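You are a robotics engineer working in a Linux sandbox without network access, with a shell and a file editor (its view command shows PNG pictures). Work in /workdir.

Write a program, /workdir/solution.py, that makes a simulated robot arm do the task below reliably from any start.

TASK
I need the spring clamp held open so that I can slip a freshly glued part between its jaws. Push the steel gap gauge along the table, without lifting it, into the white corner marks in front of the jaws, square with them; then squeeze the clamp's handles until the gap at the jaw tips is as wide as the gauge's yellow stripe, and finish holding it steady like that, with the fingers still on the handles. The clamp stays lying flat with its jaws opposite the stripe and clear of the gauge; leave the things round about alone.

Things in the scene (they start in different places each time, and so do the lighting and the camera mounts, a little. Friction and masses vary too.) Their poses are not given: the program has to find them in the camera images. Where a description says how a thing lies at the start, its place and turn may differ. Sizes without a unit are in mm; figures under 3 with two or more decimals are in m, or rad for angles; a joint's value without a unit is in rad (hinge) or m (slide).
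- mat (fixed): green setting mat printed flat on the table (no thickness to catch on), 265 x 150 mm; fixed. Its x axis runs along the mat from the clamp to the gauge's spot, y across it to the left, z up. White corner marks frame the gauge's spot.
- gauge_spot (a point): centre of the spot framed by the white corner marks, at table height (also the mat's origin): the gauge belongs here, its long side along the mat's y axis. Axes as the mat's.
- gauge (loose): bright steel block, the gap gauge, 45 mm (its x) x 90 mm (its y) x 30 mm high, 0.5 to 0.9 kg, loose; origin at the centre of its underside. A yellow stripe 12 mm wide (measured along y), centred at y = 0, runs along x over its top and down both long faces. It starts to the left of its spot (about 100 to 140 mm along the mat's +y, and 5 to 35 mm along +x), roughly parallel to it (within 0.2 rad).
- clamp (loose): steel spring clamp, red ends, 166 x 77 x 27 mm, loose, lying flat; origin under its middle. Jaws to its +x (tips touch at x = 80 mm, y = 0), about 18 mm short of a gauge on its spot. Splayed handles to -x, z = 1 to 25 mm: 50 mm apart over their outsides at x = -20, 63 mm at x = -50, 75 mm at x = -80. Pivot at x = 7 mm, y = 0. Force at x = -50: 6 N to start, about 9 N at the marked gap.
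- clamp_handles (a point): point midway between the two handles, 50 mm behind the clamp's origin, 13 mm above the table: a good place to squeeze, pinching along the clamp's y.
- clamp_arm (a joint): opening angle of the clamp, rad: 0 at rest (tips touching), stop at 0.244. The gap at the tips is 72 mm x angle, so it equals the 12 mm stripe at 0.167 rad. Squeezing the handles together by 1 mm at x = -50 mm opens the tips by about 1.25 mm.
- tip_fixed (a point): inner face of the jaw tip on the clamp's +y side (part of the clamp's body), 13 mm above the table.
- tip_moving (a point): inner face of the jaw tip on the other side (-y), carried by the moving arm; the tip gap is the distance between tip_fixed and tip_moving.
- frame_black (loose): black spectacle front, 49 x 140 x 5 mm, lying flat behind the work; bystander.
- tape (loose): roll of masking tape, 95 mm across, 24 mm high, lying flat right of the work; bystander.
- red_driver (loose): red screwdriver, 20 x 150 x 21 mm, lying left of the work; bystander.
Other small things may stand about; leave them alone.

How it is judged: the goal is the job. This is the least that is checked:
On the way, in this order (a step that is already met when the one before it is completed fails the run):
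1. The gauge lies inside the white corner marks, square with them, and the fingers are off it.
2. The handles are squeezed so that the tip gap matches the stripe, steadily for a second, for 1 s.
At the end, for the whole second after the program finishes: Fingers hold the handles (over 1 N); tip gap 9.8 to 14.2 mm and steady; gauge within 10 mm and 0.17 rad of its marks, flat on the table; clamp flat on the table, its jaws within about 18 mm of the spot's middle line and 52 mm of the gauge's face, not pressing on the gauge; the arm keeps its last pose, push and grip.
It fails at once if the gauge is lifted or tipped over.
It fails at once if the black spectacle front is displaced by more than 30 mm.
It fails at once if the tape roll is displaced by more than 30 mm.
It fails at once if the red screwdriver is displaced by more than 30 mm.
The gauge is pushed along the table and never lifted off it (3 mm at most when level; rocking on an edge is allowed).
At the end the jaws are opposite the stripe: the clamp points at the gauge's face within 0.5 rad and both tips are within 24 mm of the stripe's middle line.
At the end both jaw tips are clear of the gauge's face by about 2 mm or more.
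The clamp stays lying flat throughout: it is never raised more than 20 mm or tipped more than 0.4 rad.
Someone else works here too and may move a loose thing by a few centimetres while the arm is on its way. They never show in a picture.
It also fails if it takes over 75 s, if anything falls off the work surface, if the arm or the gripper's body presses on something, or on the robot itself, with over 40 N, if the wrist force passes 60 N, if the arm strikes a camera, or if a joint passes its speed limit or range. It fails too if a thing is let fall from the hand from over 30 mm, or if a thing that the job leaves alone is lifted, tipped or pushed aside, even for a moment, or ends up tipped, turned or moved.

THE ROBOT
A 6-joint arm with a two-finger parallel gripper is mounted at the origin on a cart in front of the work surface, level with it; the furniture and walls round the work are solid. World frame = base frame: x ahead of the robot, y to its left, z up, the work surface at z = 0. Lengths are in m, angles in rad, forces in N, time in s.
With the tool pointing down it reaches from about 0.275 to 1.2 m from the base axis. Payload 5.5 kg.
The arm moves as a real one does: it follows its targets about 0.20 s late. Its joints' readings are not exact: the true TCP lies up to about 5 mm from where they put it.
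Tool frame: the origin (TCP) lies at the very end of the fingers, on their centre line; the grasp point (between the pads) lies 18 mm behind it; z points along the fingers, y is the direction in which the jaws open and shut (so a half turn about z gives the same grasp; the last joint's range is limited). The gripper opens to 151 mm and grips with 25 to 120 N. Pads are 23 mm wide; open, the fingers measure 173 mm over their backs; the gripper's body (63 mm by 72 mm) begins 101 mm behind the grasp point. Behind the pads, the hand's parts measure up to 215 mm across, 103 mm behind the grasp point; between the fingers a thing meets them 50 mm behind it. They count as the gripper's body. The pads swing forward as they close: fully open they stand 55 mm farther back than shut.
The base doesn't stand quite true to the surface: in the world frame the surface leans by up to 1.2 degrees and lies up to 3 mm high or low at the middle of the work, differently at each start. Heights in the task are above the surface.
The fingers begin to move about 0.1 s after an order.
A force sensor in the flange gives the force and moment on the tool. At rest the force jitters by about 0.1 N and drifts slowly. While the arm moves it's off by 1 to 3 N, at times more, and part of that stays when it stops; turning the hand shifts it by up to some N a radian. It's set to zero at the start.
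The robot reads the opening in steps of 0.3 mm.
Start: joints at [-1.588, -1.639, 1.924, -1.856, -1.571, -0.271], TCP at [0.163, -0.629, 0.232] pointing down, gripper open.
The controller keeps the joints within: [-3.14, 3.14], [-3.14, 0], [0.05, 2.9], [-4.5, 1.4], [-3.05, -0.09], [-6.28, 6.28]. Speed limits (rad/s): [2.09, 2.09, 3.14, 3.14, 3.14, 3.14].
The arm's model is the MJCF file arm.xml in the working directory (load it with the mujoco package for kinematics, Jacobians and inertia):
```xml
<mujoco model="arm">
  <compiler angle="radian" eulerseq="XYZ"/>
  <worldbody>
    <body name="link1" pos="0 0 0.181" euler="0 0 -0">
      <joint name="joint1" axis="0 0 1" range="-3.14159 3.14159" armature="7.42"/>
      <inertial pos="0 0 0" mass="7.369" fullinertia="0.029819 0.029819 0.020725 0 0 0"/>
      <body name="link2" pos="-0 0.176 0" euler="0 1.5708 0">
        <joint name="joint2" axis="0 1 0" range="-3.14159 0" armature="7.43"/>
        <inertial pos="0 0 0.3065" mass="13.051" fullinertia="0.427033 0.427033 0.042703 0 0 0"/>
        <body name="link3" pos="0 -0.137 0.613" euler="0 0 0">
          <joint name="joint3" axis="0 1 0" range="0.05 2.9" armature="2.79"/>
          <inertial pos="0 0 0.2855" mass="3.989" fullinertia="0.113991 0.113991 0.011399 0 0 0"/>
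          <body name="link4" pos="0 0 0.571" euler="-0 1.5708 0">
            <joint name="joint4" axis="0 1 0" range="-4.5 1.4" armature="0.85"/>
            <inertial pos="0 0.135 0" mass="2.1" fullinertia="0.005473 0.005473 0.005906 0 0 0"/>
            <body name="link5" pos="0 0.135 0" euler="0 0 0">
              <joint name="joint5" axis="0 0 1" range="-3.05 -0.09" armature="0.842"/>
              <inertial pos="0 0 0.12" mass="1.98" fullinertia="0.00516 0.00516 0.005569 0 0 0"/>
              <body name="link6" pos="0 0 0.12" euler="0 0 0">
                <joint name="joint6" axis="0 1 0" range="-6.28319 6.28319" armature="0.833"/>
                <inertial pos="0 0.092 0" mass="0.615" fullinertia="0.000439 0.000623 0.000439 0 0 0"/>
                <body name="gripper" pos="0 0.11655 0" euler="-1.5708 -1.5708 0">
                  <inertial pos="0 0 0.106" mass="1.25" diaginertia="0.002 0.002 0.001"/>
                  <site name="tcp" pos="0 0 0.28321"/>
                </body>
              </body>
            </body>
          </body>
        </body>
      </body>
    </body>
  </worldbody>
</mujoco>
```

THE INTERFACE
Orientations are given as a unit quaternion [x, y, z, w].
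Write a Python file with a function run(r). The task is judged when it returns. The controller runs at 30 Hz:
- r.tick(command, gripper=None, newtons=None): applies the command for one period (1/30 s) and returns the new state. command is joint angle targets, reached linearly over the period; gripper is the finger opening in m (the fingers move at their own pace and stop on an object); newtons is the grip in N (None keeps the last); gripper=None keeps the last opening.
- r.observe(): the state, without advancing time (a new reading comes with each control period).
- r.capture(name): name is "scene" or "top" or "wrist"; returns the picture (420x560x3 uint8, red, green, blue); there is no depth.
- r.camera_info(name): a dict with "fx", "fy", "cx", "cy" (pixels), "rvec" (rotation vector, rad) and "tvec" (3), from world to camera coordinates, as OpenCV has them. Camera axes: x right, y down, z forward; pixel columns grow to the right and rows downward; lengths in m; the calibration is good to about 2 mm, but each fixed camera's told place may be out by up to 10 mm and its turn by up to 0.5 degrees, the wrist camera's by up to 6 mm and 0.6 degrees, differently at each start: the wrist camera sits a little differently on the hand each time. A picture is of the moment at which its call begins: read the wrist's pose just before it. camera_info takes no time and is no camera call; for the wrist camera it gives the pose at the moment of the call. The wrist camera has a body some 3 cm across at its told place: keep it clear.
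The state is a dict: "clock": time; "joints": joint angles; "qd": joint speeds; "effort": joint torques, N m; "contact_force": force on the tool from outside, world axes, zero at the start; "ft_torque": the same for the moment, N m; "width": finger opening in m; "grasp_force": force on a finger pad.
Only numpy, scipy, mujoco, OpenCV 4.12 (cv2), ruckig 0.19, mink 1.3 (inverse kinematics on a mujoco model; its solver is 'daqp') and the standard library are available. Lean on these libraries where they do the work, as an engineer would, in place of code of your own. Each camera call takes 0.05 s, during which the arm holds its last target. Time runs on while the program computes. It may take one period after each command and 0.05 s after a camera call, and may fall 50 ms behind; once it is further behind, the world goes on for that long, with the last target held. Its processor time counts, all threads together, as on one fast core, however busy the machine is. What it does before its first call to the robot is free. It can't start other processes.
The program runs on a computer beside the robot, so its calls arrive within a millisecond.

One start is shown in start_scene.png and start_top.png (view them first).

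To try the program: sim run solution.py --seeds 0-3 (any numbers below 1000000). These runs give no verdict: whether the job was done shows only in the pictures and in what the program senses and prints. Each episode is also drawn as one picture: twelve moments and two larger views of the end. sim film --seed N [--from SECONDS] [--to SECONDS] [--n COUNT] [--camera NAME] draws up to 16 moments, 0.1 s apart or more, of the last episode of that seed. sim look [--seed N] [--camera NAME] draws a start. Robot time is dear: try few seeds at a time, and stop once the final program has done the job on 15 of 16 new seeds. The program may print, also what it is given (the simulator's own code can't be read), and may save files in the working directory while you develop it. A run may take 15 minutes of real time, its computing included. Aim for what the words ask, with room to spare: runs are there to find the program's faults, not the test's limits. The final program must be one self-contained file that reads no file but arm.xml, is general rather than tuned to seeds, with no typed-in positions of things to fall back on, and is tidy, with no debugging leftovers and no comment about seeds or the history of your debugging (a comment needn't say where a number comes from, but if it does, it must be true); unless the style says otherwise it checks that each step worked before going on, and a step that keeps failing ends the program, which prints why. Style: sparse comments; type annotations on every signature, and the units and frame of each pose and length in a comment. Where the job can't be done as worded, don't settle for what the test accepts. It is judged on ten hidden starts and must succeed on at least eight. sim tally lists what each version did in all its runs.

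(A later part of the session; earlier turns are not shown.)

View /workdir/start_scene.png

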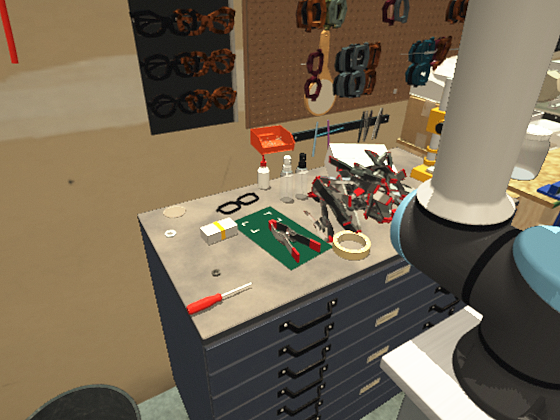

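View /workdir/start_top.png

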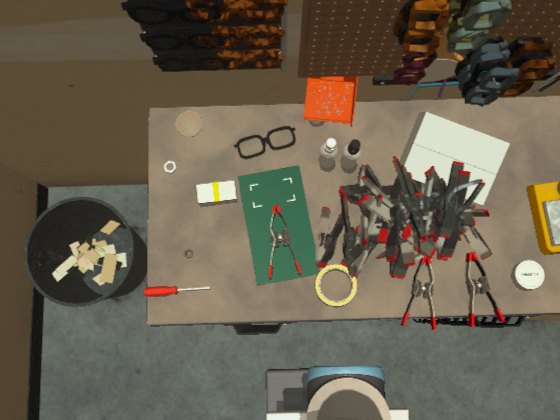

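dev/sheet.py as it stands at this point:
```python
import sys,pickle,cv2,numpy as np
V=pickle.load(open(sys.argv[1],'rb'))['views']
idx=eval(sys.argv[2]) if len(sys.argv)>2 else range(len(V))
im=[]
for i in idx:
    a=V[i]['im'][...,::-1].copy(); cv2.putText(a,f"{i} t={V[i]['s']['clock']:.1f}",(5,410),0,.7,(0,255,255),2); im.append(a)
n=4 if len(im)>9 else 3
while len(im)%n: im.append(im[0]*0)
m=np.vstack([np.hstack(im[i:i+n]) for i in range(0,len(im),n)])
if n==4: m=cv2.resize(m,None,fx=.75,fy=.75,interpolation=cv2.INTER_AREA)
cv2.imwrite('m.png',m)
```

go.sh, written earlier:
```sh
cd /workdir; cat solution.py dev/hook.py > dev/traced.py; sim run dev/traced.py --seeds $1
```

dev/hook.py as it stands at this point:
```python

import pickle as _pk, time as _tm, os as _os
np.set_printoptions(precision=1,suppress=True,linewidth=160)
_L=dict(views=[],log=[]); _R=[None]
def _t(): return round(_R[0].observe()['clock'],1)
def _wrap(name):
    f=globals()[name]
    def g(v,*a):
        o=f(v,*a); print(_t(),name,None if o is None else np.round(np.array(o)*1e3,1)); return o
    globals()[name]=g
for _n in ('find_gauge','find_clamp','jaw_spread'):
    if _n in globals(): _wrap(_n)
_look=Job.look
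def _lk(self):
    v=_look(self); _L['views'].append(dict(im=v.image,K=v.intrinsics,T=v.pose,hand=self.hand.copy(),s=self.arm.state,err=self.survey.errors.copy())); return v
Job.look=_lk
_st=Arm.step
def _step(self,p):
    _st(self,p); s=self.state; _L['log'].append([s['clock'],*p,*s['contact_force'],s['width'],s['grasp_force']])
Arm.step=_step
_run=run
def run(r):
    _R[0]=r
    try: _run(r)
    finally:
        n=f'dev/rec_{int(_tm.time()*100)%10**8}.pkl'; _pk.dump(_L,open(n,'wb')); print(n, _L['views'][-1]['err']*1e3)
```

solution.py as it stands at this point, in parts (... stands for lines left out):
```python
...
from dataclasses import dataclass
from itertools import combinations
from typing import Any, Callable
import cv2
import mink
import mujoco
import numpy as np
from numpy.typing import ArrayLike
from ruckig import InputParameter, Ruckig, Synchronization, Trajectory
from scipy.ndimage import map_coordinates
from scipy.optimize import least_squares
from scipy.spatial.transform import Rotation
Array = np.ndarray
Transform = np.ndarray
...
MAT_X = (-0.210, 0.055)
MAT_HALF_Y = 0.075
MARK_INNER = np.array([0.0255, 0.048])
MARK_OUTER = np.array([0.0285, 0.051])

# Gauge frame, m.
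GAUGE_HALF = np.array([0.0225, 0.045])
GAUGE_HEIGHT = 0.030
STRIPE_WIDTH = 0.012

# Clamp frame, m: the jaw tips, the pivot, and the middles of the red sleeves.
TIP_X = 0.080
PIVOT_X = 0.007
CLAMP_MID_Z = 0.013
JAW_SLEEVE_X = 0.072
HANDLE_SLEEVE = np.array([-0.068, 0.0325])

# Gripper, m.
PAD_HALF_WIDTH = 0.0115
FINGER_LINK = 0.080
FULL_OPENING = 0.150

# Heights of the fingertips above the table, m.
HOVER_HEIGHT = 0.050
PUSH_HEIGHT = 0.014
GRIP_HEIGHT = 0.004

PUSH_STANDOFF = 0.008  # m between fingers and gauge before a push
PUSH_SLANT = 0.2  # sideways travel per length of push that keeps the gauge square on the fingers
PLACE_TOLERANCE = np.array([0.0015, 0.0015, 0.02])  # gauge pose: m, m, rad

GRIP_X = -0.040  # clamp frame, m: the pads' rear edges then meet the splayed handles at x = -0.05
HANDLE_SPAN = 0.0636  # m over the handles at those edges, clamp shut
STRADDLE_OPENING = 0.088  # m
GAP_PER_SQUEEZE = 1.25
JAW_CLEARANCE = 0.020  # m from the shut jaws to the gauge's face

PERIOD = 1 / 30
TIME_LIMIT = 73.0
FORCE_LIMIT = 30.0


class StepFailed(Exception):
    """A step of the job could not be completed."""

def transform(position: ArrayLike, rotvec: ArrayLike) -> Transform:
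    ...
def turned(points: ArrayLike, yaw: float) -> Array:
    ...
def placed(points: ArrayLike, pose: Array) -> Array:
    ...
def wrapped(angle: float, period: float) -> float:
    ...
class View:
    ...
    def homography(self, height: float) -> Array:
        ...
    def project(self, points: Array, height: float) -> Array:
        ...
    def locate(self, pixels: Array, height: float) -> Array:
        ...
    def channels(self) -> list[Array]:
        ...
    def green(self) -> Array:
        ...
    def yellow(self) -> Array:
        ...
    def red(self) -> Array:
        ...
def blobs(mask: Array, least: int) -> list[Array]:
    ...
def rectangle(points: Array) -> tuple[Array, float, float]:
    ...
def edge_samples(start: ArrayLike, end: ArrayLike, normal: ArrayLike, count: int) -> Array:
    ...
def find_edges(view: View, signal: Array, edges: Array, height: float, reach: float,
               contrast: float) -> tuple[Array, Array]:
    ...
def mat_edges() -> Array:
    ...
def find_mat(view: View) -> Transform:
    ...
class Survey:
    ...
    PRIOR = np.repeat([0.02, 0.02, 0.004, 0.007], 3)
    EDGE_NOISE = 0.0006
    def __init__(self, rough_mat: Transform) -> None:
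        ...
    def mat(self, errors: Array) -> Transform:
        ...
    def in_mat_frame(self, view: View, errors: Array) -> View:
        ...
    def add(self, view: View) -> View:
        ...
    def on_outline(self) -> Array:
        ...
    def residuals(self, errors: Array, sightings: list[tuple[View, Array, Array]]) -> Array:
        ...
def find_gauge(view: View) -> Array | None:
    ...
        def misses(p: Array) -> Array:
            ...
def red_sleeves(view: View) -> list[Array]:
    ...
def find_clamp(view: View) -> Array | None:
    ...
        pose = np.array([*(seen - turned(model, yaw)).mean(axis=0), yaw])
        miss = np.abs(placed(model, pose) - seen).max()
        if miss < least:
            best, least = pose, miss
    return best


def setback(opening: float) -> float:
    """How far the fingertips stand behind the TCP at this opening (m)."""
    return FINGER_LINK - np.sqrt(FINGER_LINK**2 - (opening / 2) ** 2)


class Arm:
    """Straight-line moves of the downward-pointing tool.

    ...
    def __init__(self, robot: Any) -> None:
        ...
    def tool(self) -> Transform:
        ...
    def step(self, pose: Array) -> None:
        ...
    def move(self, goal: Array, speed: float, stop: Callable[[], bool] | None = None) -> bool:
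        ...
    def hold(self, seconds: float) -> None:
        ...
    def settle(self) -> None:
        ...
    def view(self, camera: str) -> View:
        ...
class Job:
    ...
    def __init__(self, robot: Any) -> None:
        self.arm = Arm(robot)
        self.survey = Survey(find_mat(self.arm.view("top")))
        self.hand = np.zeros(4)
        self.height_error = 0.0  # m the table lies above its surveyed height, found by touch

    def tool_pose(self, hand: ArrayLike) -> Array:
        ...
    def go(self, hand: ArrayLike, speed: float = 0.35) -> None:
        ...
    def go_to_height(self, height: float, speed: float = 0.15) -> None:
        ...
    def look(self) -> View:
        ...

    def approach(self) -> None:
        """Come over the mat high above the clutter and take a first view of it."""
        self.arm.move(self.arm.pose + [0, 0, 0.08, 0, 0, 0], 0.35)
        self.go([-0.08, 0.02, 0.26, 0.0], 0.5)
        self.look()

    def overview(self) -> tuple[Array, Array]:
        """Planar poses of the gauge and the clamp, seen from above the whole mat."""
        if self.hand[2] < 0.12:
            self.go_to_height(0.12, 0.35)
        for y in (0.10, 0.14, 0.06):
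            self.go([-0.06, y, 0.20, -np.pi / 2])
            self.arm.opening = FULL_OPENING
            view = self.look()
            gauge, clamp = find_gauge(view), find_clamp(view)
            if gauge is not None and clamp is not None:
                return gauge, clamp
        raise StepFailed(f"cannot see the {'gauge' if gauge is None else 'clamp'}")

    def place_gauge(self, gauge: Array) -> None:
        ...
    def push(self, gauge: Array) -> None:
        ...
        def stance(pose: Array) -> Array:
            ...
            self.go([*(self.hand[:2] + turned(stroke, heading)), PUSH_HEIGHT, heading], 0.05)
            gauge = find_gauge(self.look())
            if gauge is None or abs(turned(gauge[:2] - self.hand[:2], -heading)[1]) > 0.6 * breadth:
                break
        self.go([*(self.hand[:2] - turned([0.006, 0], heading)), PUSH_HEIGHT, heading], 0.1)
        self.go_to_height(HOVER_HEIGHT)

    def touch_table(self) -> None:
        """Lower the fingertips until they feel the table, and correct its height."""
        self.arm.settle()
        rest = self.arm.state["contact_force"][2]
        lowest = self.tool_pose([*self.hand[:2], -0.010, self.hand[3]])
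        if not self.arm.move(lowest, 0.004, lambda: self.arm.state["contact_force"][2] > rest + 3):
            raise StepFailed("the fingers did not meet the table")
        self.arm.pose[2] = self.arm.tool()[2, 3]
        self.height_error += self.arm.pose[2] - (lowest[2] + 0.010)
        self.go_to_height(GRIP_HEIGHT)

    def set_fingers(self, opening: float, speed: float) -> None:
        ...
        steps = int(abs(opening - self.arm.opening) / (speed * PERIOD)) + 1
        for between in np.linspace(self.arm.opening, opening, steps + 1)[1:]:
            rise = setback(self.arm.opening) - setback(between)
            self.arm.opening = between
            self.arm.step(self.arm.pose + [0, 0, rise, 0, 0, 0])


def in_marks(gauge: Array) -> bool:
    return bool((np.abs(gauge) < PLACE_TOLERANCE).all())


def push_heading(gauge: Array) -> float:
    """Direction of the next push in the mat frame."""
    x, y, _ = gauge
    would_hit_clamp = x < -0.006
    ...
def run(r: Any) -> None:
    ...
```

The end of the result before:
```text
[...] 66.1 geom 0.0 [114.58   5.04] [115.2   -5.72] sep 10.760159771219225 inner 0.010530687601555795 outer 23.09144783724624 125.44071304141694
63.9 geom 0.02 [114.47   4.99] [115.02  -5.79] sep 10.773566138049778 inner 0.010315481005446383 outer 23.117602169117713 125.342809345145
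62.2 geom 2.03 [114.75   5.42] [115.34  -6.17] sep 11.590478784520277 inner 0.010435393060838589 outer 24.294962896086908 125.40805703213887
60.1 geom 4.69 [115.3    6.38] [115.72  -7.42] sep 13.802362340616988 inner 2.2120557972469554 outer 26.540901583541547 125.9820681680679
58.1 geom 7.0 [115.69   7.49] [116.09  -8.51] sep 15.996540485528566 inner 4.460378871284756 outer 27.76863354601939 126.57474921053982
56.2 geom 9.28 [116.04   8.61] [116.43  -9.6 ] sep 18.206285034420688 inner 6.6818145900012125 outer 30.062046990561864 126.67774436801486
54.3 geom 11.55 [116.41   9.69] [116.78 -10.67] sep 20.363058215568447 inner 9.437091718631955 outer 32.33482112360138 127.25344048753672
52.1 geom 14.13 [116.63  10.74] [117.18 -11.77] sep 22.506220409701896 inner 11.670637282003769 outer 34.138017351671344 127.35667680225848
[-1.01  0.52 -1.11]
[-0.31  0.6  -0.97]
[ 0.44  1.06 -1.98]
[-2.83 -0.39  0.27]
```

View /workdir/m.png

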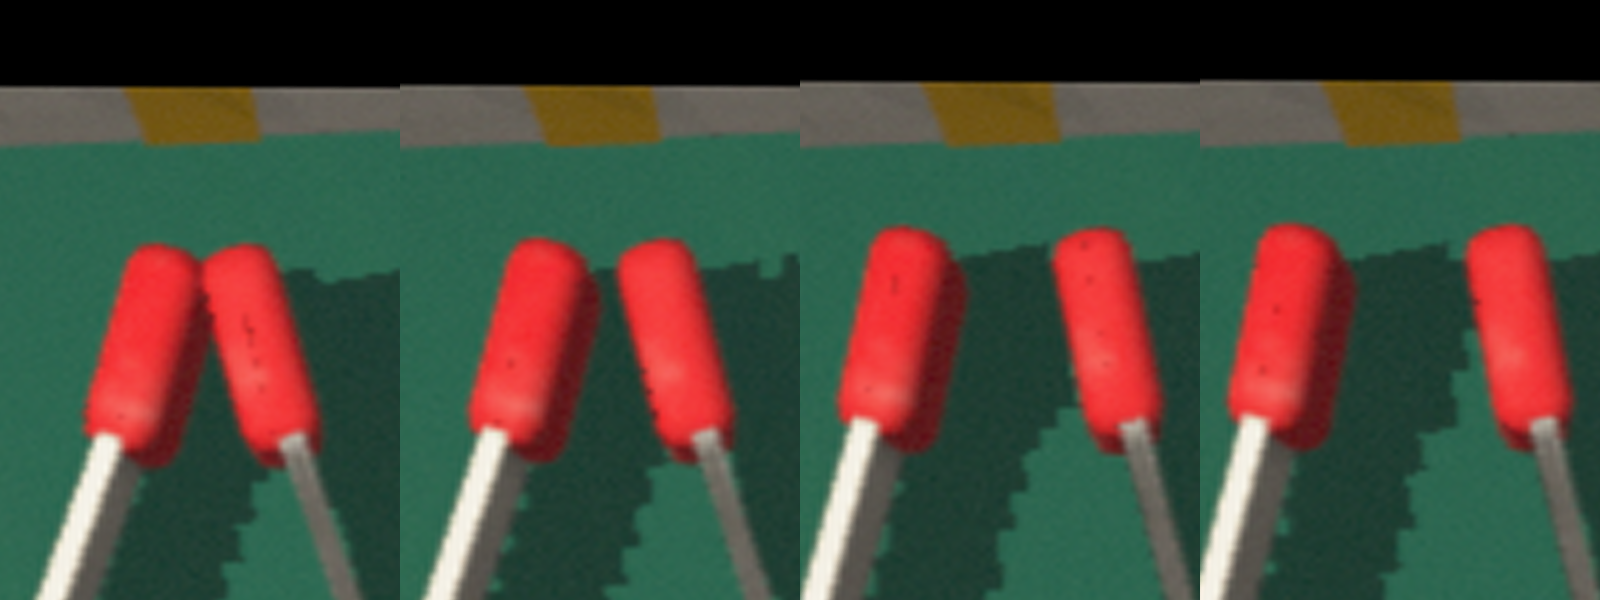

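```bash
cd /workdir; python - <<'E'
s=open('solution.py').read()
s=s.replace("JAW_SLEEVE_X = 0.072","JAW_SLEEVE_X = 0.0745").replace("np.array([-0.068, 0.0325])","np.array([-0.0695, 0.033])")
s=s.replace("TIP_X = 0.080\nPIVOT_X = 0.007\n","TIP_X = 0.080\nPIVOT_X = 0.007\nTIP_LEVER = 0.072  # tip gap per rad\n")
s=s.replace("PLACE_TOLERANCE = np.array([0.0015, 0.0015, 0.02])  # gauge pose: m, m, rad\n","PLACE_MARGIN = 0.0015  # m aimed for between every corner of the gauge and the marks\nMOVED = 0.005  # m by which a thing must differ between two views to count as moved\n")
s=s.replace('''HANDLE_SPAN = 0.0636  # m over the handles at those edges, clamp shut
STRADDLE_OPENING = 0.088  # m
GAP_PER_SQUEEZE = 1.25
JAW_CLEARANCE = 0.020  # m from the shut jaws to the gauge's face
''','''HANDLE_SPAN = 0.0636  # m over the handles at those edges, clamp shut
STRADDLE_OPENING = 0.088  # m
CARRY_SQUEEZE = 0.004  # m: enough to slide the clamp, well short of the marked gap
GAP_PER_SQUEEZE = 1.25
GAP_TOLERANCE = 0.0004  # m
JAW_CLEARANCE = 0.020  # m from the jaw tips to the gauge's face
''')
s=s.replace('''

def setback(''','''

def find_jaws(view: View, clamp: Array) -> tuple[Array, float] | None:
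    """Mat (x, y) midway between the two jaw sleeves of a clamp near this pose, and their spread."""
    expected = placed([JAW_SLEEVE_X, 0], clamp)
    patches = [p for p in red_sleeves(view) if np.linalg.norm(p.mean(axis=0) - expected) < 0.022]
    if not patches:
        return None
    points = np.vstack(patches)
    across = turned(points, -clamp[2])[:, 1]
    if np.ptp(across) < 0.017:
        return None
    left = across > (across.min() + across.max()) / 2
    a, b = points[left].mean(axis=0), points[~left].mean(axis=0)
    return (a + b) / 2, float(np.linalg.norm(a - b))


def spot_blocked(view: View) -> bool:
    """Whether a red end of the clamp lies on the gauge's spot or its way there."""
    middles = [patch.mean(axis=0) for patch in red_sleeves(view)]
    return any(-0.037 < x < 0.03 and abs(y) < MAT_HALF_Y for x, y in middles)


def in_marks(gauge: Array, margin: float) -> bool:
    corners = placed(GAUGE_HALF * [[1, 1], [1, -1], [-1, 1], [-1, -1]], gauge)
    return bool((np.abs(corners) < MARK_INNER - margin).all())


def push_heading(gauge: Array) -> float:
    """Direction of the next push in the mat frame."""
    x, y, _ = gauge
    would_hit_clamp = x < -0.006
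    if abs(y) > 0.001 and not would_hit_clamp:
        return -np.sign(y) * np.pi / 2
    return -np.pi if x > 0 else 0.0


def setback(''',1)
i=s.index("    def overview("); j=s.index("    def touch_table(")
k=s.index("\n\ndef in_marks(gauge: Array) ->")
s=s[:i]+'''    def overview(self) -> tuple[Array, Array, bool]:
        """Planar poses of the gauge and the clamp, and whether the clamp blocks the spot."""
        for y in (0.10, 0.14, 0.06):
            self.go([-0.06, y, 0.18, -np.pi / 2])
            self.arm.opening = FULL_OPENING
            view = self.look()
            gauge, clamp = find_gauge(view), find_clamp(view)
            if gauge is not None and clamp is not None:
                return gauge, clamp, spot_blocked(view)
        raise StepFailed(f"cannot see the {'gauge' if gauge is None else 'clamp'}")

    def place_gauge(self, gauge: Array) -> None:
        """Push until the gauge is in its marks, or a fresh overview is needed."""
        for _ in range(5):
            self.push(gauge)
            view = self.look()
            gauge = find_gauge(view)
            if gauge is None or spot_blocked(view) or in_marks(gauge, PLACE_MARGIN):
                return

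    def push(self, gauge: Array) -> None:
        """Push one face of the gauge with both fingertips; ends hovering.

        The push is given up as soon as the gauge is not where it should be.
        """
        heading = push_heading(gauge)
        lengthwise = abs(np.sin(heading)) > 0.5
        depth, breadth = GAUGE_HALF[::-1] if lengthwise else GAUGE_HALF
        back = depth * np.cos(gauge[2]) + breadth * abs(np.sin(gauge[2]))
        stance = [-back - PAD_HALF_WIDTH - PUSH_STANDOFF, -depth * np.sin(gauge[2])]
        start = gauge[:2] + turned(stance, heading)

        self.arm.opening = 0.016 if lengthwise else 0.056
        for height, speed in ((HOVER_HEIGHT, 0.35), (PUSH_HEIGHT, 0.12)):
            self.go([*start, height, heading], speed)
            seen = find_gauge(self.look())
            if seen is None or np.linalg.norm(seen[:2] - gauge[:2]) > MOVED:
                break
        else:
            self.stroke(seen, depth, breadth)
            self.advance([-0.006, 0], 0.1)
        self.go_to_height(HOVER_HEIGHT)

    def stroke(self, gauge: Array, depth: float, breadth: float) -> None:
        """Drive the gauge, of this half depth and breadth, ahead of the fingers, in stages."""
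        heading = self.hand[3]
        for _ in range(8):
            ahead, aside = turned(-gauge[:2], -heading)
            free = turned(gauge[:2] - self.hand[:2], -heading)[0] - depth - PAD_HALF_WIDTH
            if free > 0.003:
                travel = min(ahead - 0.001, 0.040)
            elif ahead > 0.0005:
                free, travel = 0.0, ahead if ahead < 0.005 else min(ahead - 0.003, 0.045)
            else:
                return
            steerable = abs(gauge[2]) < 0.06 and ahead > 0.002
            slant = np.clip(aside / ahead, -PUSH_SLANT, PUSH_SLANT) if steerable else 0.0
            self.advance([free + travel, slant * travel], 0.05)
            view = self.look()
            gauge = find_gauge(view)
            if gauge is None or spot_blocked(view):
                return
            off_fingers = abs(turned(gauge[:2] - self.hand[:2], -heading)[1]) > 0.6 * breadth
            if off_fingers or abs(gauge[2]) > 0.3:
                return

    def advance(self, offset: ArrayLike, speed: float) -> None:
        """Move level by (ahead, to the left) of the hand's heading."""
        self.go([*(self.hand[:2] + turned(offset, self.hand[3])), *self.hand[2:]], speed)

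'''+s[j:k]+'''
    def held_clamp(self) -> Array:
        """Planar pose that the clamp has when it lies between the fingers."""
        return np.array([*(self.hand[:2] - turned([GRIP_X, 0], self.hand[3])), self.hand[3]])

    def take_handles(self, clamp: Array) -> bool:
        """Straddle the handles and grip them lightly; False, and hovering, if that fails."""
        self.arm.opening = STRADDLE_OPENING
        self.go([*placed([GRIP_X, 0], clamp), 0.10, clamp[2]])
        for height in (HOVER_HEIGHT, 0.009):
            seen = find_clamp(self.look())
            if seen is None or np.linalg.norm(seen[:2] - clamp[:2]) > MOVED:
                return False
            clamp = seen
            self.go([*placed([GRIP_X, 0], clamp), height, clamp[2]], 0.15)
        self.touch_table()
        self.set_fingers(HANDLE_SPAN + 0.008, 0.04)
        jaws = find_jaws(self.look(), clamp)
        if jaws is not None and np.linalg.norm(jaws[0] - placed([JAW_SLEEVE_X, 0], clamp)) < MOVED:
            self.shut_spread = jaws[1]
            self.set_fingers(HANDLE_SPAN - CARRY_SQUEEZE, 0.015)
            self.arm.settle()
            if self.arm.state["grasp_force"] > 2.0:
                return True
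        self.release()
        return False

    def release(self) -> None:
        self.set_fingers(HANDLE_SPAN + 0.003, 0.015)
        self.set_fingers(STRADDLE_OPENING, 0.05)
        self.go_to_height(HOVER_HEIGHT)

    def jaws(self) -> tuple[Array, float]:
        """Mat (x, y) of the point between the held clamp's tips, and their gap (m)."""
        found = find_jaws(self.look(), self.held_clamp())
        if found is None:
            raise StepFailed("lost sight of the clamp's jaws")
        middle, spread = found
        tips = middle + turned([TIP_X - JAW_SLEEVE_X, 0], self.hand[3])
        return tips, (spread - self.shut_spread) * TIP_LEVER / (JAW_SLEEVE_X - PIVOT_X)

    def line_up_clamp(self, gauge: Array) -> None:
        """Slide the held clamp, if need be, until its jaws face the stripe of this gauge pose."""
        goal = placed([-GAUGE_HALF[0] - JAW_CLEARANCE, 0], gauge)
        for _ in range(4):
            tips, _ = self.jaws()
            turn = gauge[2] - self.hand[3]
            if (np.abs(tips - goal) < [0.006, 0.002]).all() and abs(turn) < 0.1:
                return
            position = goal - turned(tips - self.hand[:2], turn)
            self.go([*position, GRIP_HEIGHT, gauge[2]], 0.04)
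        raise StepFailed("the clamp will not line up with the stripe")

    def squeeze(self) -> None:
        """Close on the handles until the tip gap has matched the stripe for over a second."""
        for _ in range(8):
            error = STRIPE_WIDTH - self.jaws()[1]
            if abs(error) < GAP_TOLERANCE:
                self.arm.hold(1.5)
                gap = self.jaws()[1]
                error = STRIPE_WIDTH - gap
                if abs(error) < 2 * GAP_TOLERANCE and self.arm.state["grasp_force"] > 2.0:
                    print(f"Holding the clamp with a tip gap of {gap * 1000:.1f} mm.")
                    return
            opening = self.arm.opening - error / GAP_PER_SQUEEZE
            if opening < HANDLE_SPAN - 0.015:
                break
            self.set_fingers(opening, 0.01)
        raise StepFailed("the tip gap will not settle at the stripe's width")

    def do(self) -> None:
        self.approach()
        for _ in range(8):
            gauge, clamp, blocked = self.overview()
            if in_marks(gauge, 0.0):
                if self.take_handles(clamp):
                    self.line_up_clamp(gauge)
                    self.squeeze()
                    return
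            elif not blocked:
                self.place_gauge(gauge)
            elif self.take_handles(clamp):
                self.line_up_clamp(np.zeros(3))
                self.release()
        raise StepFailed("could not get the gauge into its marks and the handles between the fingers")


def run(r: Any) -> None:
    try:
        Job(r).do()
    except StepFailed as failure:
        print(f"Stopped: {failure}.")
'''
s=s.replace("found by touch\n","found by touch\n        self.shut_spread = 0.0  # m between the middles of the jaw sleeves, clamp shut\n")
open('solution.py','w').write(s)
h=open('dev/hook.py').read()
h=h.replace("_look=Job.look","_j=Job.jaws\ndef _jj(self):\n    o=_j(self); print(_t(),'jaws',o[0]*1e3,round(o[1]*1e3,2),'w',round(self.arm.opening*1e3,1),'F',round(self.arm.state['grasp_force'],1),self.arm.state['contact_force'],'h',round(self.height_error*1e3,1),'s0',round(self.shut_spread*1e3,2)); return o\nJob.jaws=_jj\n_look=Job.look")
open('dev/hook.py','w').write(h)
E
bash dev/go.sh 3-6
```

```text
seed 3: ran (33.86 s)
  peaks (forces smoothed over 0.04 s; joint_speed as a share of its limit): {'wrist_N': 60.23, 'joint_speed': 0.65}
  printed:
    5.7 find_gauge [ 27.2 105.1  14.6]
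    5.7 find_clamp [-125.4   -1.2  -39. ]
    6.9 find_gauge [ 26.8 105.1   8.6]
    7.9 find_gauge [ 26.8 105.    4.7]
    9.4 find_gauge [19.5 63.8 -1.5]
    10.8 find_gauge [10.9 18.8 -1.5]
    11.6 find_gauge [ 7.7  2.8 -2.3]
    12.2 find_gauge [ 7.1 -0.1 -1.7]
    13.5 find_gauge [ 7.1 -0.1 -6.2]
    15.5 find_gauge [ 6.8 -0.  -5.3]
    16.5 find_gauge [ 7.   0.1 -3.8]
    17.3 find_gauge [ 0.7 -0.1 -3.7]
    17.8 find_gauge [-0.2 -0.3 -4.3]
    19.1 find_gauge [-0.4 -0.3 -5.8]
    21.5 find_gauge [ 0.1 -0.2 -4.7]
    21.5 find_clamp [-125.3   -1.2  -37.6]
    23.4 find_clamp [-124.9   -0.4  -31.9]
    24.5 find_clamp [-125.3   -0.3  -31.8]
    32.6 jaws [-44.4  -3.5] 3.36 w 59.6 F 6.6 [-1.5  0.2 -1.9] h -9.1 s0 10.82
    33.4 jaws [-43.3  -2.3] 2.91 w 59.6 F 9.7 [-7.8  1.  19.3] h -9.1 s0 10.82
    Stopped: the hand ran into something.
    dev/rec_21602410.pkl [  4.    4.9   4.6   0.7 -19.7   1.7   0.2   0.4  -0.6   4.4   1.2   0.1]
seed 4: ran (34.58 s)
  peaks (forces smoothed over 0.04 s; joint_speed as a share of its limit): {'wrist_N': 15.35, 'joint_speed': 0.64}
  printed:
    5.5 find_gauge [ 31.5 122.4 -10.7]
    5.5 find_clamp [-122.3   -1.9  -38. ]
    6.8 find_gauge [ 31.1 122.5  -6.7]
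    7.8 find_gauge [ 31.3 122.5  -6.8]
    9.3 find_gauge [24.2 81.5 -5.8]
    10.7 find_gauge [15.  36.7 -5.6]
    11.8 find_gauge [ 8.2  3.  -4.3]
    12.4 find_gauge [ 7.7 -0.4 -5.6]
    13.7 find_gauge [ 7.6 -0.5 -2.8]
    15.7 find_gauge [ 7.5 -0.4 -2.4]
    16.7 find_gauge [ 7.8 -0.3 -5.2]
    17.5 find_gauge [ 0.5 -0.  -5. ]
    18.0 find_gauge [-0.1 -0.1 -5.3]
    19.3 find_gauge [-0.2 -0.1 -6.8]
    21.7 find_gauge [ 0.3 -0.2 -3.5]
    21.7 find_clamp [-122.2   -1.9  -36. ]
    23.6 find_clamp [-121.9   -0.9  -29.7]
    24.8 find_clamp [-122.    -0.9  -29.9]
    29.0 jaws [-41.   -3.9] 3.65 w 59.6 F 6.6 [ 3.4 -1.9 -1.2] h 6.7 s0 10.77
    29.8 jaws [-42.   0.] 3.67 w 59.6 F 6.6 [ 3.5 -1.4 -1.5] h 6.7 s0 10.77
    30.1 jaws [-41.9   0.2] 3.65 w 59.6 F 6.6 [ 3.6 -1.5 -1.6] h 6.7 s0 10.77
    31.1 jaws [-40.9   0.1] 11.42 w 52.9 F 8.6 [ 3.6 -1.5 -1.8] h 6.7 s0 10.77
    31.5 jaws [-40.9   0.1] 11.95 w 52.5 F 8.7 [ 3.8 -1.5 -2. ] h 6.7 s0 10.77
    33.3 jaws [-40.9   0. ] 11.94 w 52.5 F 8.7 [ 3.7 -1.4 -2. ] h 6.7 s0 10.77
    Holding the clamp with a tip gap of 11.9 mm.
    dev/rec_21603714.pkl [13.2 -3.2 -0.7 -1.3 12.5 12.2  1.2  0.7  1.   5.4 -2.5  1.2]
seed 5: ran (31.35 s)
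  peaks (forces smoothed over 0.04 s; joint_speed as a share of its limit): {'wrist_N': 17.48, 'joint_speed': 0.65}
  printed:
    5.5 find_gauge [   6.3  141.1 -102.2]
    5.5 find_clamp [-126.5   -1.7  -50.3]
    6.8 find_gauge [   5.9  140.5 -104.8]
    7.8 find_gauge [   6.   140.5 -105.9]
    9.3 find_gauge [10.9 99.1 -2.3]
    10.8 find_gauge [ 6.1 54.3 -2.8]
    12.2 find_gauge [ 0.9  9.3 -7.4]
    12.8 find_gauge [ 0.3  2.8 -0.6]
    13.4 find_gauge [-0.1 -0.2 -6.8]
    14.7 find_gauge [-0.2 -0.4 -5.2]
    16.8 find_gauge [  0.1  -0.4 -12.9]
    16.8 find_clamp [-126.1   -1.8  -48.2]
    18.8 find_clamp [-125.8   -0.8  -43.5]
    19.8 find_clamp [-126.1   -0.7  -42.9]
    25.8 jaws [-44.7  -4.7] 3.84 w 59.6 F 6.6 [-1.5 -3.  -1.5] h -0.6 s0 10.78
    26.6 jaws [-42.2  -1.7] 3.73 w 59.6 F 5.3 [-3.5 -3.6 11.1] h -0.6 s0 10.78
    26.9 jaws [-41.6  -1.5] 3.72 w 59.6 F 5.3 [-4.1 -3.6 10.9] h -0.6 s0 10.78
    27.9 jaws [-40.1  -1.5] 11.21 w 53.0 F 9.4 [-0.5 -2.6  7.9] h -0.6 s0 10.78
    28.2 jaws [-39.9  -1.5] 11.94 w 52.3 F 9.7 [-0.9 -2.7  8.3] h -0.6 s0 10.78
    30.1 jaws [-39.9  -1.5] 11.93 w 52.3 F 9.6 [-0.9 -2.7  8.1] h -0.6 s0 10.78
    Holding the clamp with a tip gap of 11.9 mm.
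    dev/rec_21601978.pkl [ 5.2 -2.1 -1.9 19.2  3.1 10.4 -0.6  2.5  0.9 -0.5 -2.6 -5.9]
seed 6: ran (33.63 s)
  peaks (forces smoothed over 0.04 s; joint_speed as a share of its limit): {'wrist_N': 23.24, 'joint_speed': 0.64}
  printed:
    5.5 find_gauge [ 25.7 105.7 141.7]
    5.5 find_clamp [-119.8    1.3  -20.5]
    6.8 find_gauge [ 25.2 105.5 142.5]
    7.8 find_gauge [ 25.4 105.5 142.4]
    9.3 find_gauge [18.4 64.4 -2.8]
    10.7 find_gauge [ 9.5 19.4 -0.8]
    11.5 find_gauge [ 6.2  2.8 -2.4]
    12.1 find_gauge [ 5.7 -0.1 -4.6]
    13.4 find_gauge [ 5.6 -0.1 -1.6]
    15.4 find_gauge [ 5.7 -0.2 -4.7]
    16.4 find_gauge [ 5.9 -0.  -4.3]
    17.2 find_gauge [ 0.5 -0.2 -3.9]
    17.7 find_gauge [-0.1 -0.5 -3.8]
    19.0 find_gauge [-0.2 -0.5 -2.3]
    21.4 find_gauge [ 0.1 -0.4 -1.6]
    21.4 find_clamp [-119.7    1.2  -20.5]
    23.4 find_clamp [-119.3    2.   -14.4]
    24.5 find_clamp [-119.7    2.1  -13.8]
    28.8 jaws [-38.2   0.5] 3.87 w 59.6 F 6.6 [-4.9 -1.2 -0.9] h 6.6 s0 10.74
    29.1 jaws [-38.2   0.5] 3.87 w 59.6 F 6.6 [-4.8 -1.2 -1.5] h 6.6 s0 10.74
    30.1 jaws [-37.3   0.5] 11.38 w 53.1 F 8.5 [-4.7 -1.1 -1.2] h 6.6 s0 10.74
    30.5 jaws [-37.3   0.4] 11.95 w 52.6 F 8.7 [-5.3 -1.2 -0.7] h 6.6 s0 10.74
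    32.3 jaws [-37.3   0.4] 11.95 w 52.6 F 8.7 [-5.2 -1.3 -1.3] h 6.6 s0 10.74
    Holding the clamp with a tip gap of 12.0 mm.
    dev/rec_21603344.pkl [ 3.1  0.4  7.1  3.6 14.9  6.4 -0.9 -0.1  1.6  6.9 -0.5 -0.8]
seed 3 drawn, picture: /workdir/pics/film_7_3.png
seed 4 drawn, picture: /workdir/pics/film_7_4.png
seed 5 drawn, picture: /workdir/pics/film_7_5.png
seed 6 drawn, picture: /workdir/pics/film_7_6.png
4 run
```

```bash
cd /workdir; cat > dev/a4.py <<'E'
import sys,pickle,numpy as np
np.set_printoptions(precision=1,suppress=True,linewidth=170)
for f in sys.argv[1:]:
    L=pickle.load(open(f,'rb')); print(f)
    for d in L['views']: print(round(d['s']['clock'],1),d['hand']*[1e3,1e3,1e3,1],d['err']*1e3)
E
python dev/a4.py dev/rec_21602410.pkl dev/rec_21603714.pkl dev/rec_21601978.pkl; python dev/sheet.py dev/rec_21602410.pkl "range(-6,0)"
```

View /workdir/m.png

```text
dev/rec_21602410.pkl
3.6 [-80.  20. 260.   0.] [  1.6   5.    3.4   5.6 -12.8   1.5   0.2   0.    0.1  -1.2   0.8   0.5]
5.6 [-60.  100.  180.   -1.6] [  3.9   4.5   3.7   3.8 -16.5   1.5  -0.1  -1.6  -0.3   0.1   2.5   1.3]
6.8 [ 26.5 169.9  50.   -1.6] [  3.8   4.4   3.8   6.1 -17.7  -2.8  -1.   -1.   -0.2   1.3   3.5   5.2]
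7.8 [ 26.5 169.9  14.   -1.6] [  3.7   4.3   3.9   7.  -18.6  -2.9  -1.   -1.   -0.2   1.4   3.4   4.9]
9.3 [ 18.5 121.5  14.   -1.6] [  3.8   4.4   3.8   5.8 -18.4  -3.   -1.   -0.9  -0.1   1.7   3.5   5.1]
10.7 [ 9.5 76.5 14.  -1.6] [  3.7   4.3   3.9   4.7 -18.7  -3.7  -1.2  -1.   -0.2   1.3   3.8   6.3]
11.6 [ 6.3 60.7 14.  -1.6] [  3.7   4.4   4.1   1.6 -18.6  -3.5  -1.2  -0.8  -0.4   1.6   3.7   6.4]
12.2 [ 5.8 57.9 14.  -1.6] [  3.8   4.5   4.6   1.  -19.   -2.9  -1.2  -0.4  -0.8   2.2   3.8   5.9]
13.5 [ 5.8 63.9 50.  -1.6] [  3.8   4.6   4.1   1.  -19.6  -1.8  -1.4  -0.3  -0.3   3.    4.2   4.9]
15.5 [49.3 -0.3 50.  -3.1] [  3.7   4.8   3.4   1.  -20.7  -1.9  -0.9   0.1   0.5   4.1   2.8   4.5]
16.4 [49.3 -0.3 14.  -3.1] [  3.8   4.8   3.4   1.5 -20.   -1.5  -1.1   0.3   0.4   4.7   3.3   4.1]
17.2 [35.  -0.3 14.  -3.1] [  3.8   4.8   3.3   1.7 -19.3  -2.   -1.2   0.2   0.5   4.5   3.5   4.7]
17.7 [34.3 -0.3 14.  -3.1] [  3.8   4.5   3.7   0.9 -17.7  -6.   -1.8   0.3   0.    4.3   4.    8.9]
19.0 [40.3 -0.3 50.  -3.1] [  3.8   4.5   3.6   1.6 -17.6  -5.7  -1.8   0.3   0.1   4.3   4.2   8.6]
21.4 [-60.  100.  180.   -1.6] [  3.6   4.3   4.7   3.1 -16.9  -8.   -2.2  -0.1  -1.    2.2   4.7  11.2]
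23.4 [-165.2    0.3  100.    -0. ] [  3.7   4.5   8.3   0.7 -17.4  -5.3  -1.6   1.6  -4.2   3.6   3.8   8. ]
24.4 [-164.9    0.9   50.    -0. ] [  3.8   4.7   9.5   0.7 -18.9  -3.1  -0.9   2.2  -5.1   4.2   2.5   5.3]
31.2 [-165.3    0.9    4.    -0. ] [  3.9   4.7   7.1  -0.9 -19.7   0.6   0.3   1.1  -2.8   4.2   1.2   0.8]
32.6 [-165.3    0.9    4.    -0. ] [  4.    4.9   4.9  -0.4 -19.4   1.    0.2   0.6  -0.8   4.7   1.1   0.7]
33.3 [-163.4    1.1    4.    -0. ] [  4.    4.9   4.6   0.7 -19.7   1.7   0.2   0.4  -0.6   4.4   1.2   0.1]
dev/rec_21603714.pkl
3.5 [-80.  20. 260.   0.] [11.7 -2.8 -0.2 -0.2 14.7 13.1 -0.1  0.3  0.1  0.7 -0.5  1. ]
5.5 [-60.  100.  180.   -1.6] [13.1 -3.6 -0.1 -3.6 15.4 12.9  0.1 -1.5 -0.4 -0.5  0.8  1.7]
6.8 [ 32.  187.2  50.   -1.6] [12.7 -4.1  0.2 -5.1 14.   0.8 -1.9 -0.3 -0.3  1.9  2.3 13.8]
7.8 [ 32.  187.2  14.   -1.6] [12.7 -4.   0.4 -5.3 11.8  0.9 -1.5  0.1 -0.2  2.6  1.5 13. ]
9.2 [ 24.  139.   14.   -1.6] [12.7 -3.9  0.7 -3.  10.5  3.  -0.6  0.4 -0.2  3.3 -0.1 10.3]
10.6 [15.  94.  14.  -1.6] [12.8 -3.8  0.7 -1.8 10.3  4.  -0.4  0.6 -0.3  3.8 -0.4  9.3]
11.8 [ 8.3 60.4 14.  -1.6] [12.8 -3.8  0.6 -2.7 12.2  4.  -0.4  0.3 -0.5  3.  -0.5 10.1]
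12.3 [ 7.7 57.4 14.  -1.6] [12.8 -3.8  0.1 -6.6 13.5  4.3 -0.4  0.2 -0.2  3.  -0.5 10.1]
13.7 [ 7.7 63.4 50.  -1.6] [12.8 -3.8  0.  -6.9 13.   4.5 -0.4  0.1 -0.   3.  -0.6 10.1]
15.6 [49.8 -0.5 50.  -3.1] [12.6 -3.7 -0.7 -6.3 11.9  3.3  0.2 -0.1  0.6  2.7 -2.2 10.7]
16.6 [49.8 -0.5 14.  -3.1] [12.7 -3.7 -1.  -5.7 12.4  3.7  0.1  0.1  1.   3.4 -1.9 10.4]
17.4 [35.  -0.3 14.  -3.1] [12.7 -3.7 -1.3 -3.7 12.3  2.9 -0.  -0.   1.2  3.3 -1.8 11.1]
17.9 [34.5 -0.3 14.  -3.1] [12.6 -4.1 -0.7 -2.2 14.3 -2.  -0.7  0.2  0.6  3.  -1.4 16.1]
19.2 [40.5 -0.3 50.  -3.1] [12.7 -3.9 -1.2 -1.8 13.6  0.4 -0.3  0.1  1.2  3.5 -1.7 13.6]
21.6 [-60.  100.  180.   -1.6] [12.5 -4.1 -1.5 -1.7 14.  -0.9 -0.8 -0.5  1.4  2.  -0.8 15.2]
23.6 [-162.2   -0.4  100.    -0. ] [12.8 -3.6 -2.5 -5.2 13.2  5.4  0.  -0.   2.6  4.2 -1.3  8.4]
24.7 [-161.9    0.3   50.    -0. ] [12.9 -3.5 -2.5 -5.6 12.1  7.7  0.7  0.2  2.8  4.9 -2.2  5.8]
27.6 [-162.     0.3    4.    -0. ] [13.  -3.4 -1.  -6.2 11.4  9.6  1.   0.6  1.5  5.1 -2.4  3.9]
29.0 [-162.     0.3    4.    -0. ] [13.1 -3.3 -0.7 -3.8 11.8  9.4  0.8  0.9  1.2  5.7 -2.3  4.4]
29.7 [-163.3    1.1    4.    -0. ] [13.1 -3.3 -0.8 -1.5 12.1 10.7  0.9  0.7  1.2  5.4 -2.3  3.2]
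30.0 [-163.3    1.1    4.    -0. ] [13.2 -3.3 -0.5  0.9 12.1 13.1  1.1  0.6  0.8  5.  -2.2  0.8]
31.0 [-163.3    1.1    4.    -0. ] [13.2 -3.3 -0.6 -0.2 12.5 12.5  1.1  0.6  0.9  5.1 -2.4  1.2]
31.4 [-163.3    1.1    4.    -0. ] [13.2 -3.3 -0.7 -0.5 12.5 12.4  1.2  0.6  1.   5.2 -2.4  1.1]
33.2 [-163.3    1.1    4.    -0. ] [13.2 -3.2 -0.7 -1.3 12.5 12.2  1.2  0.7  1.   5.4 -2.5  1.2]
dev/rec_21601978.pkl
3.5 [-80.  20. 260.   0.] [ 7.9 -4.9 -2.3 16.5  5.9  4.6 -0.2  0.3 -0.   0.3  0.7  0.8]
5.5 [-60.  100.  180.   -1.6] [ 5.  -2.6 -2.1 19.5 10.   5.1 -1.6  0.9  0.2 -4.9 -1.2  0.2]
6.8 [ 10.9 207.6  50.   -1.6] [ 5.1 -2.6 -2.2 18.9 10.3  6.  -2.   1.   0.2 -4.5  0.1 -0.6]
7.8 [ 10.9 207.6  14.   -1.6] [ 5.1 -2.6 -2.1 18.5  9.   5.7 -2.1  1.4  0.3 -3.6  0.1 -0.6]
9.3 [ 10.9 157.   14.   -1.6] [ 5.1 -2.5 -2.  15.1  7.8  4.9 -2.4  2.1  0.4 -1.9  0.5  0.3]
10.7 [  6.  112.   14.   -1.6] [ 5.1 -2.4 -1.8 15.6  6.1  6.3 -2.   2.3  0.5 -1.3 -0.1 -1.2]
12.1 [ 0.9 67.  14.  -1.6] [ 5.  -2.5 -1.9 16.6  5.7  5.5 -2.1  2.   0.5 -2.  -0.1 -0. ]
12.8 [ 0.3 60.8 14.  -1.6] [ 5.  -2.5 -1.8 17.   4.2  5.3 -2.1  2.   0.7 -2.  -0.4  0.2]
13.3 [ 0.  57.9 14.  -1.6] [ 4.9 -2.5 -1.7 15.3  3.8  4.1 -2.   1.7  0.6 -2.7 -0.7  1.2]
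14.7 [ 0.  63.9 50.  -1.6] [ 4.9 -2.4 -1.7 14.8  2.5  5.  -2.1  1.8  0.8 -2.5 -0.3  0.5]
16.8 [-60.  100.  180.   -1.6] [ 4.9 -2.4 -1.6 14.8  2.8  4.9 -2.2  1.8  0.8 -2.3 -0.2  0.5]
18.7 [-166.1    0.2  100.    -0. ] [ 5.  -2.2  0.3 15.2  2.5  6.  -2.3  3.  -0.8 -1.1  0.  -0.5]
19.8 [-165.8    1.    50.    -0. ] [ 5.1 -2.1  1.3 16.3  1.8  6.9 -1.8  4.1 -1.4  0.7 -1.1 -1.7]
24.4 [-166.1    1.     4.    -0. ] [ 5.3 -2.  -0.1 16.4  3.  10.2 -0.6  4.  -0.1  1.9 -2.8 -5.6]
25.8 [-166.1    1.     4.    -0. ] [ 5.3 -1.9 -1.3 19.   2.7  9.9 -0.8  3.9  0.9  2.5 -2.8 -5.1]
26.5 [-163.9    2.3    4.    -0. ] [ 5.2 -2.  -1.5 18.9  2.5  8.4 -1.   3.7  1.1  2.2 -2.7 -3.5]
26.8 [-163.9    2.3    4.    -0. ] [ 5.2 -2.  -1.8 20.6  1.9 12.3 -0.4  2.7  1.   0.2 -2.7 -7.8]
27.8 [-163.9    2.3    4.    -0. ] [ 5.2 -2.  -1.8 19.5  2.3 11.9 -0.4  2.5  0.9 -0.4 -2.7 -7.4]
28.2 [-163.9    2.3    4.    -0. ] [ 5.2 -2.1 -1.9 18.9  2.9 10.6 -0.6  2.5  0.9 -0.6 -2.7 -6.1]
30.0 [-163.9    2.3    4.    -0. ] [ 5.2 -2.1 -1.9 19.2  3.1 10.4 -0.6  2.5  0.9 -0.5 -2.6 -5.9]
```

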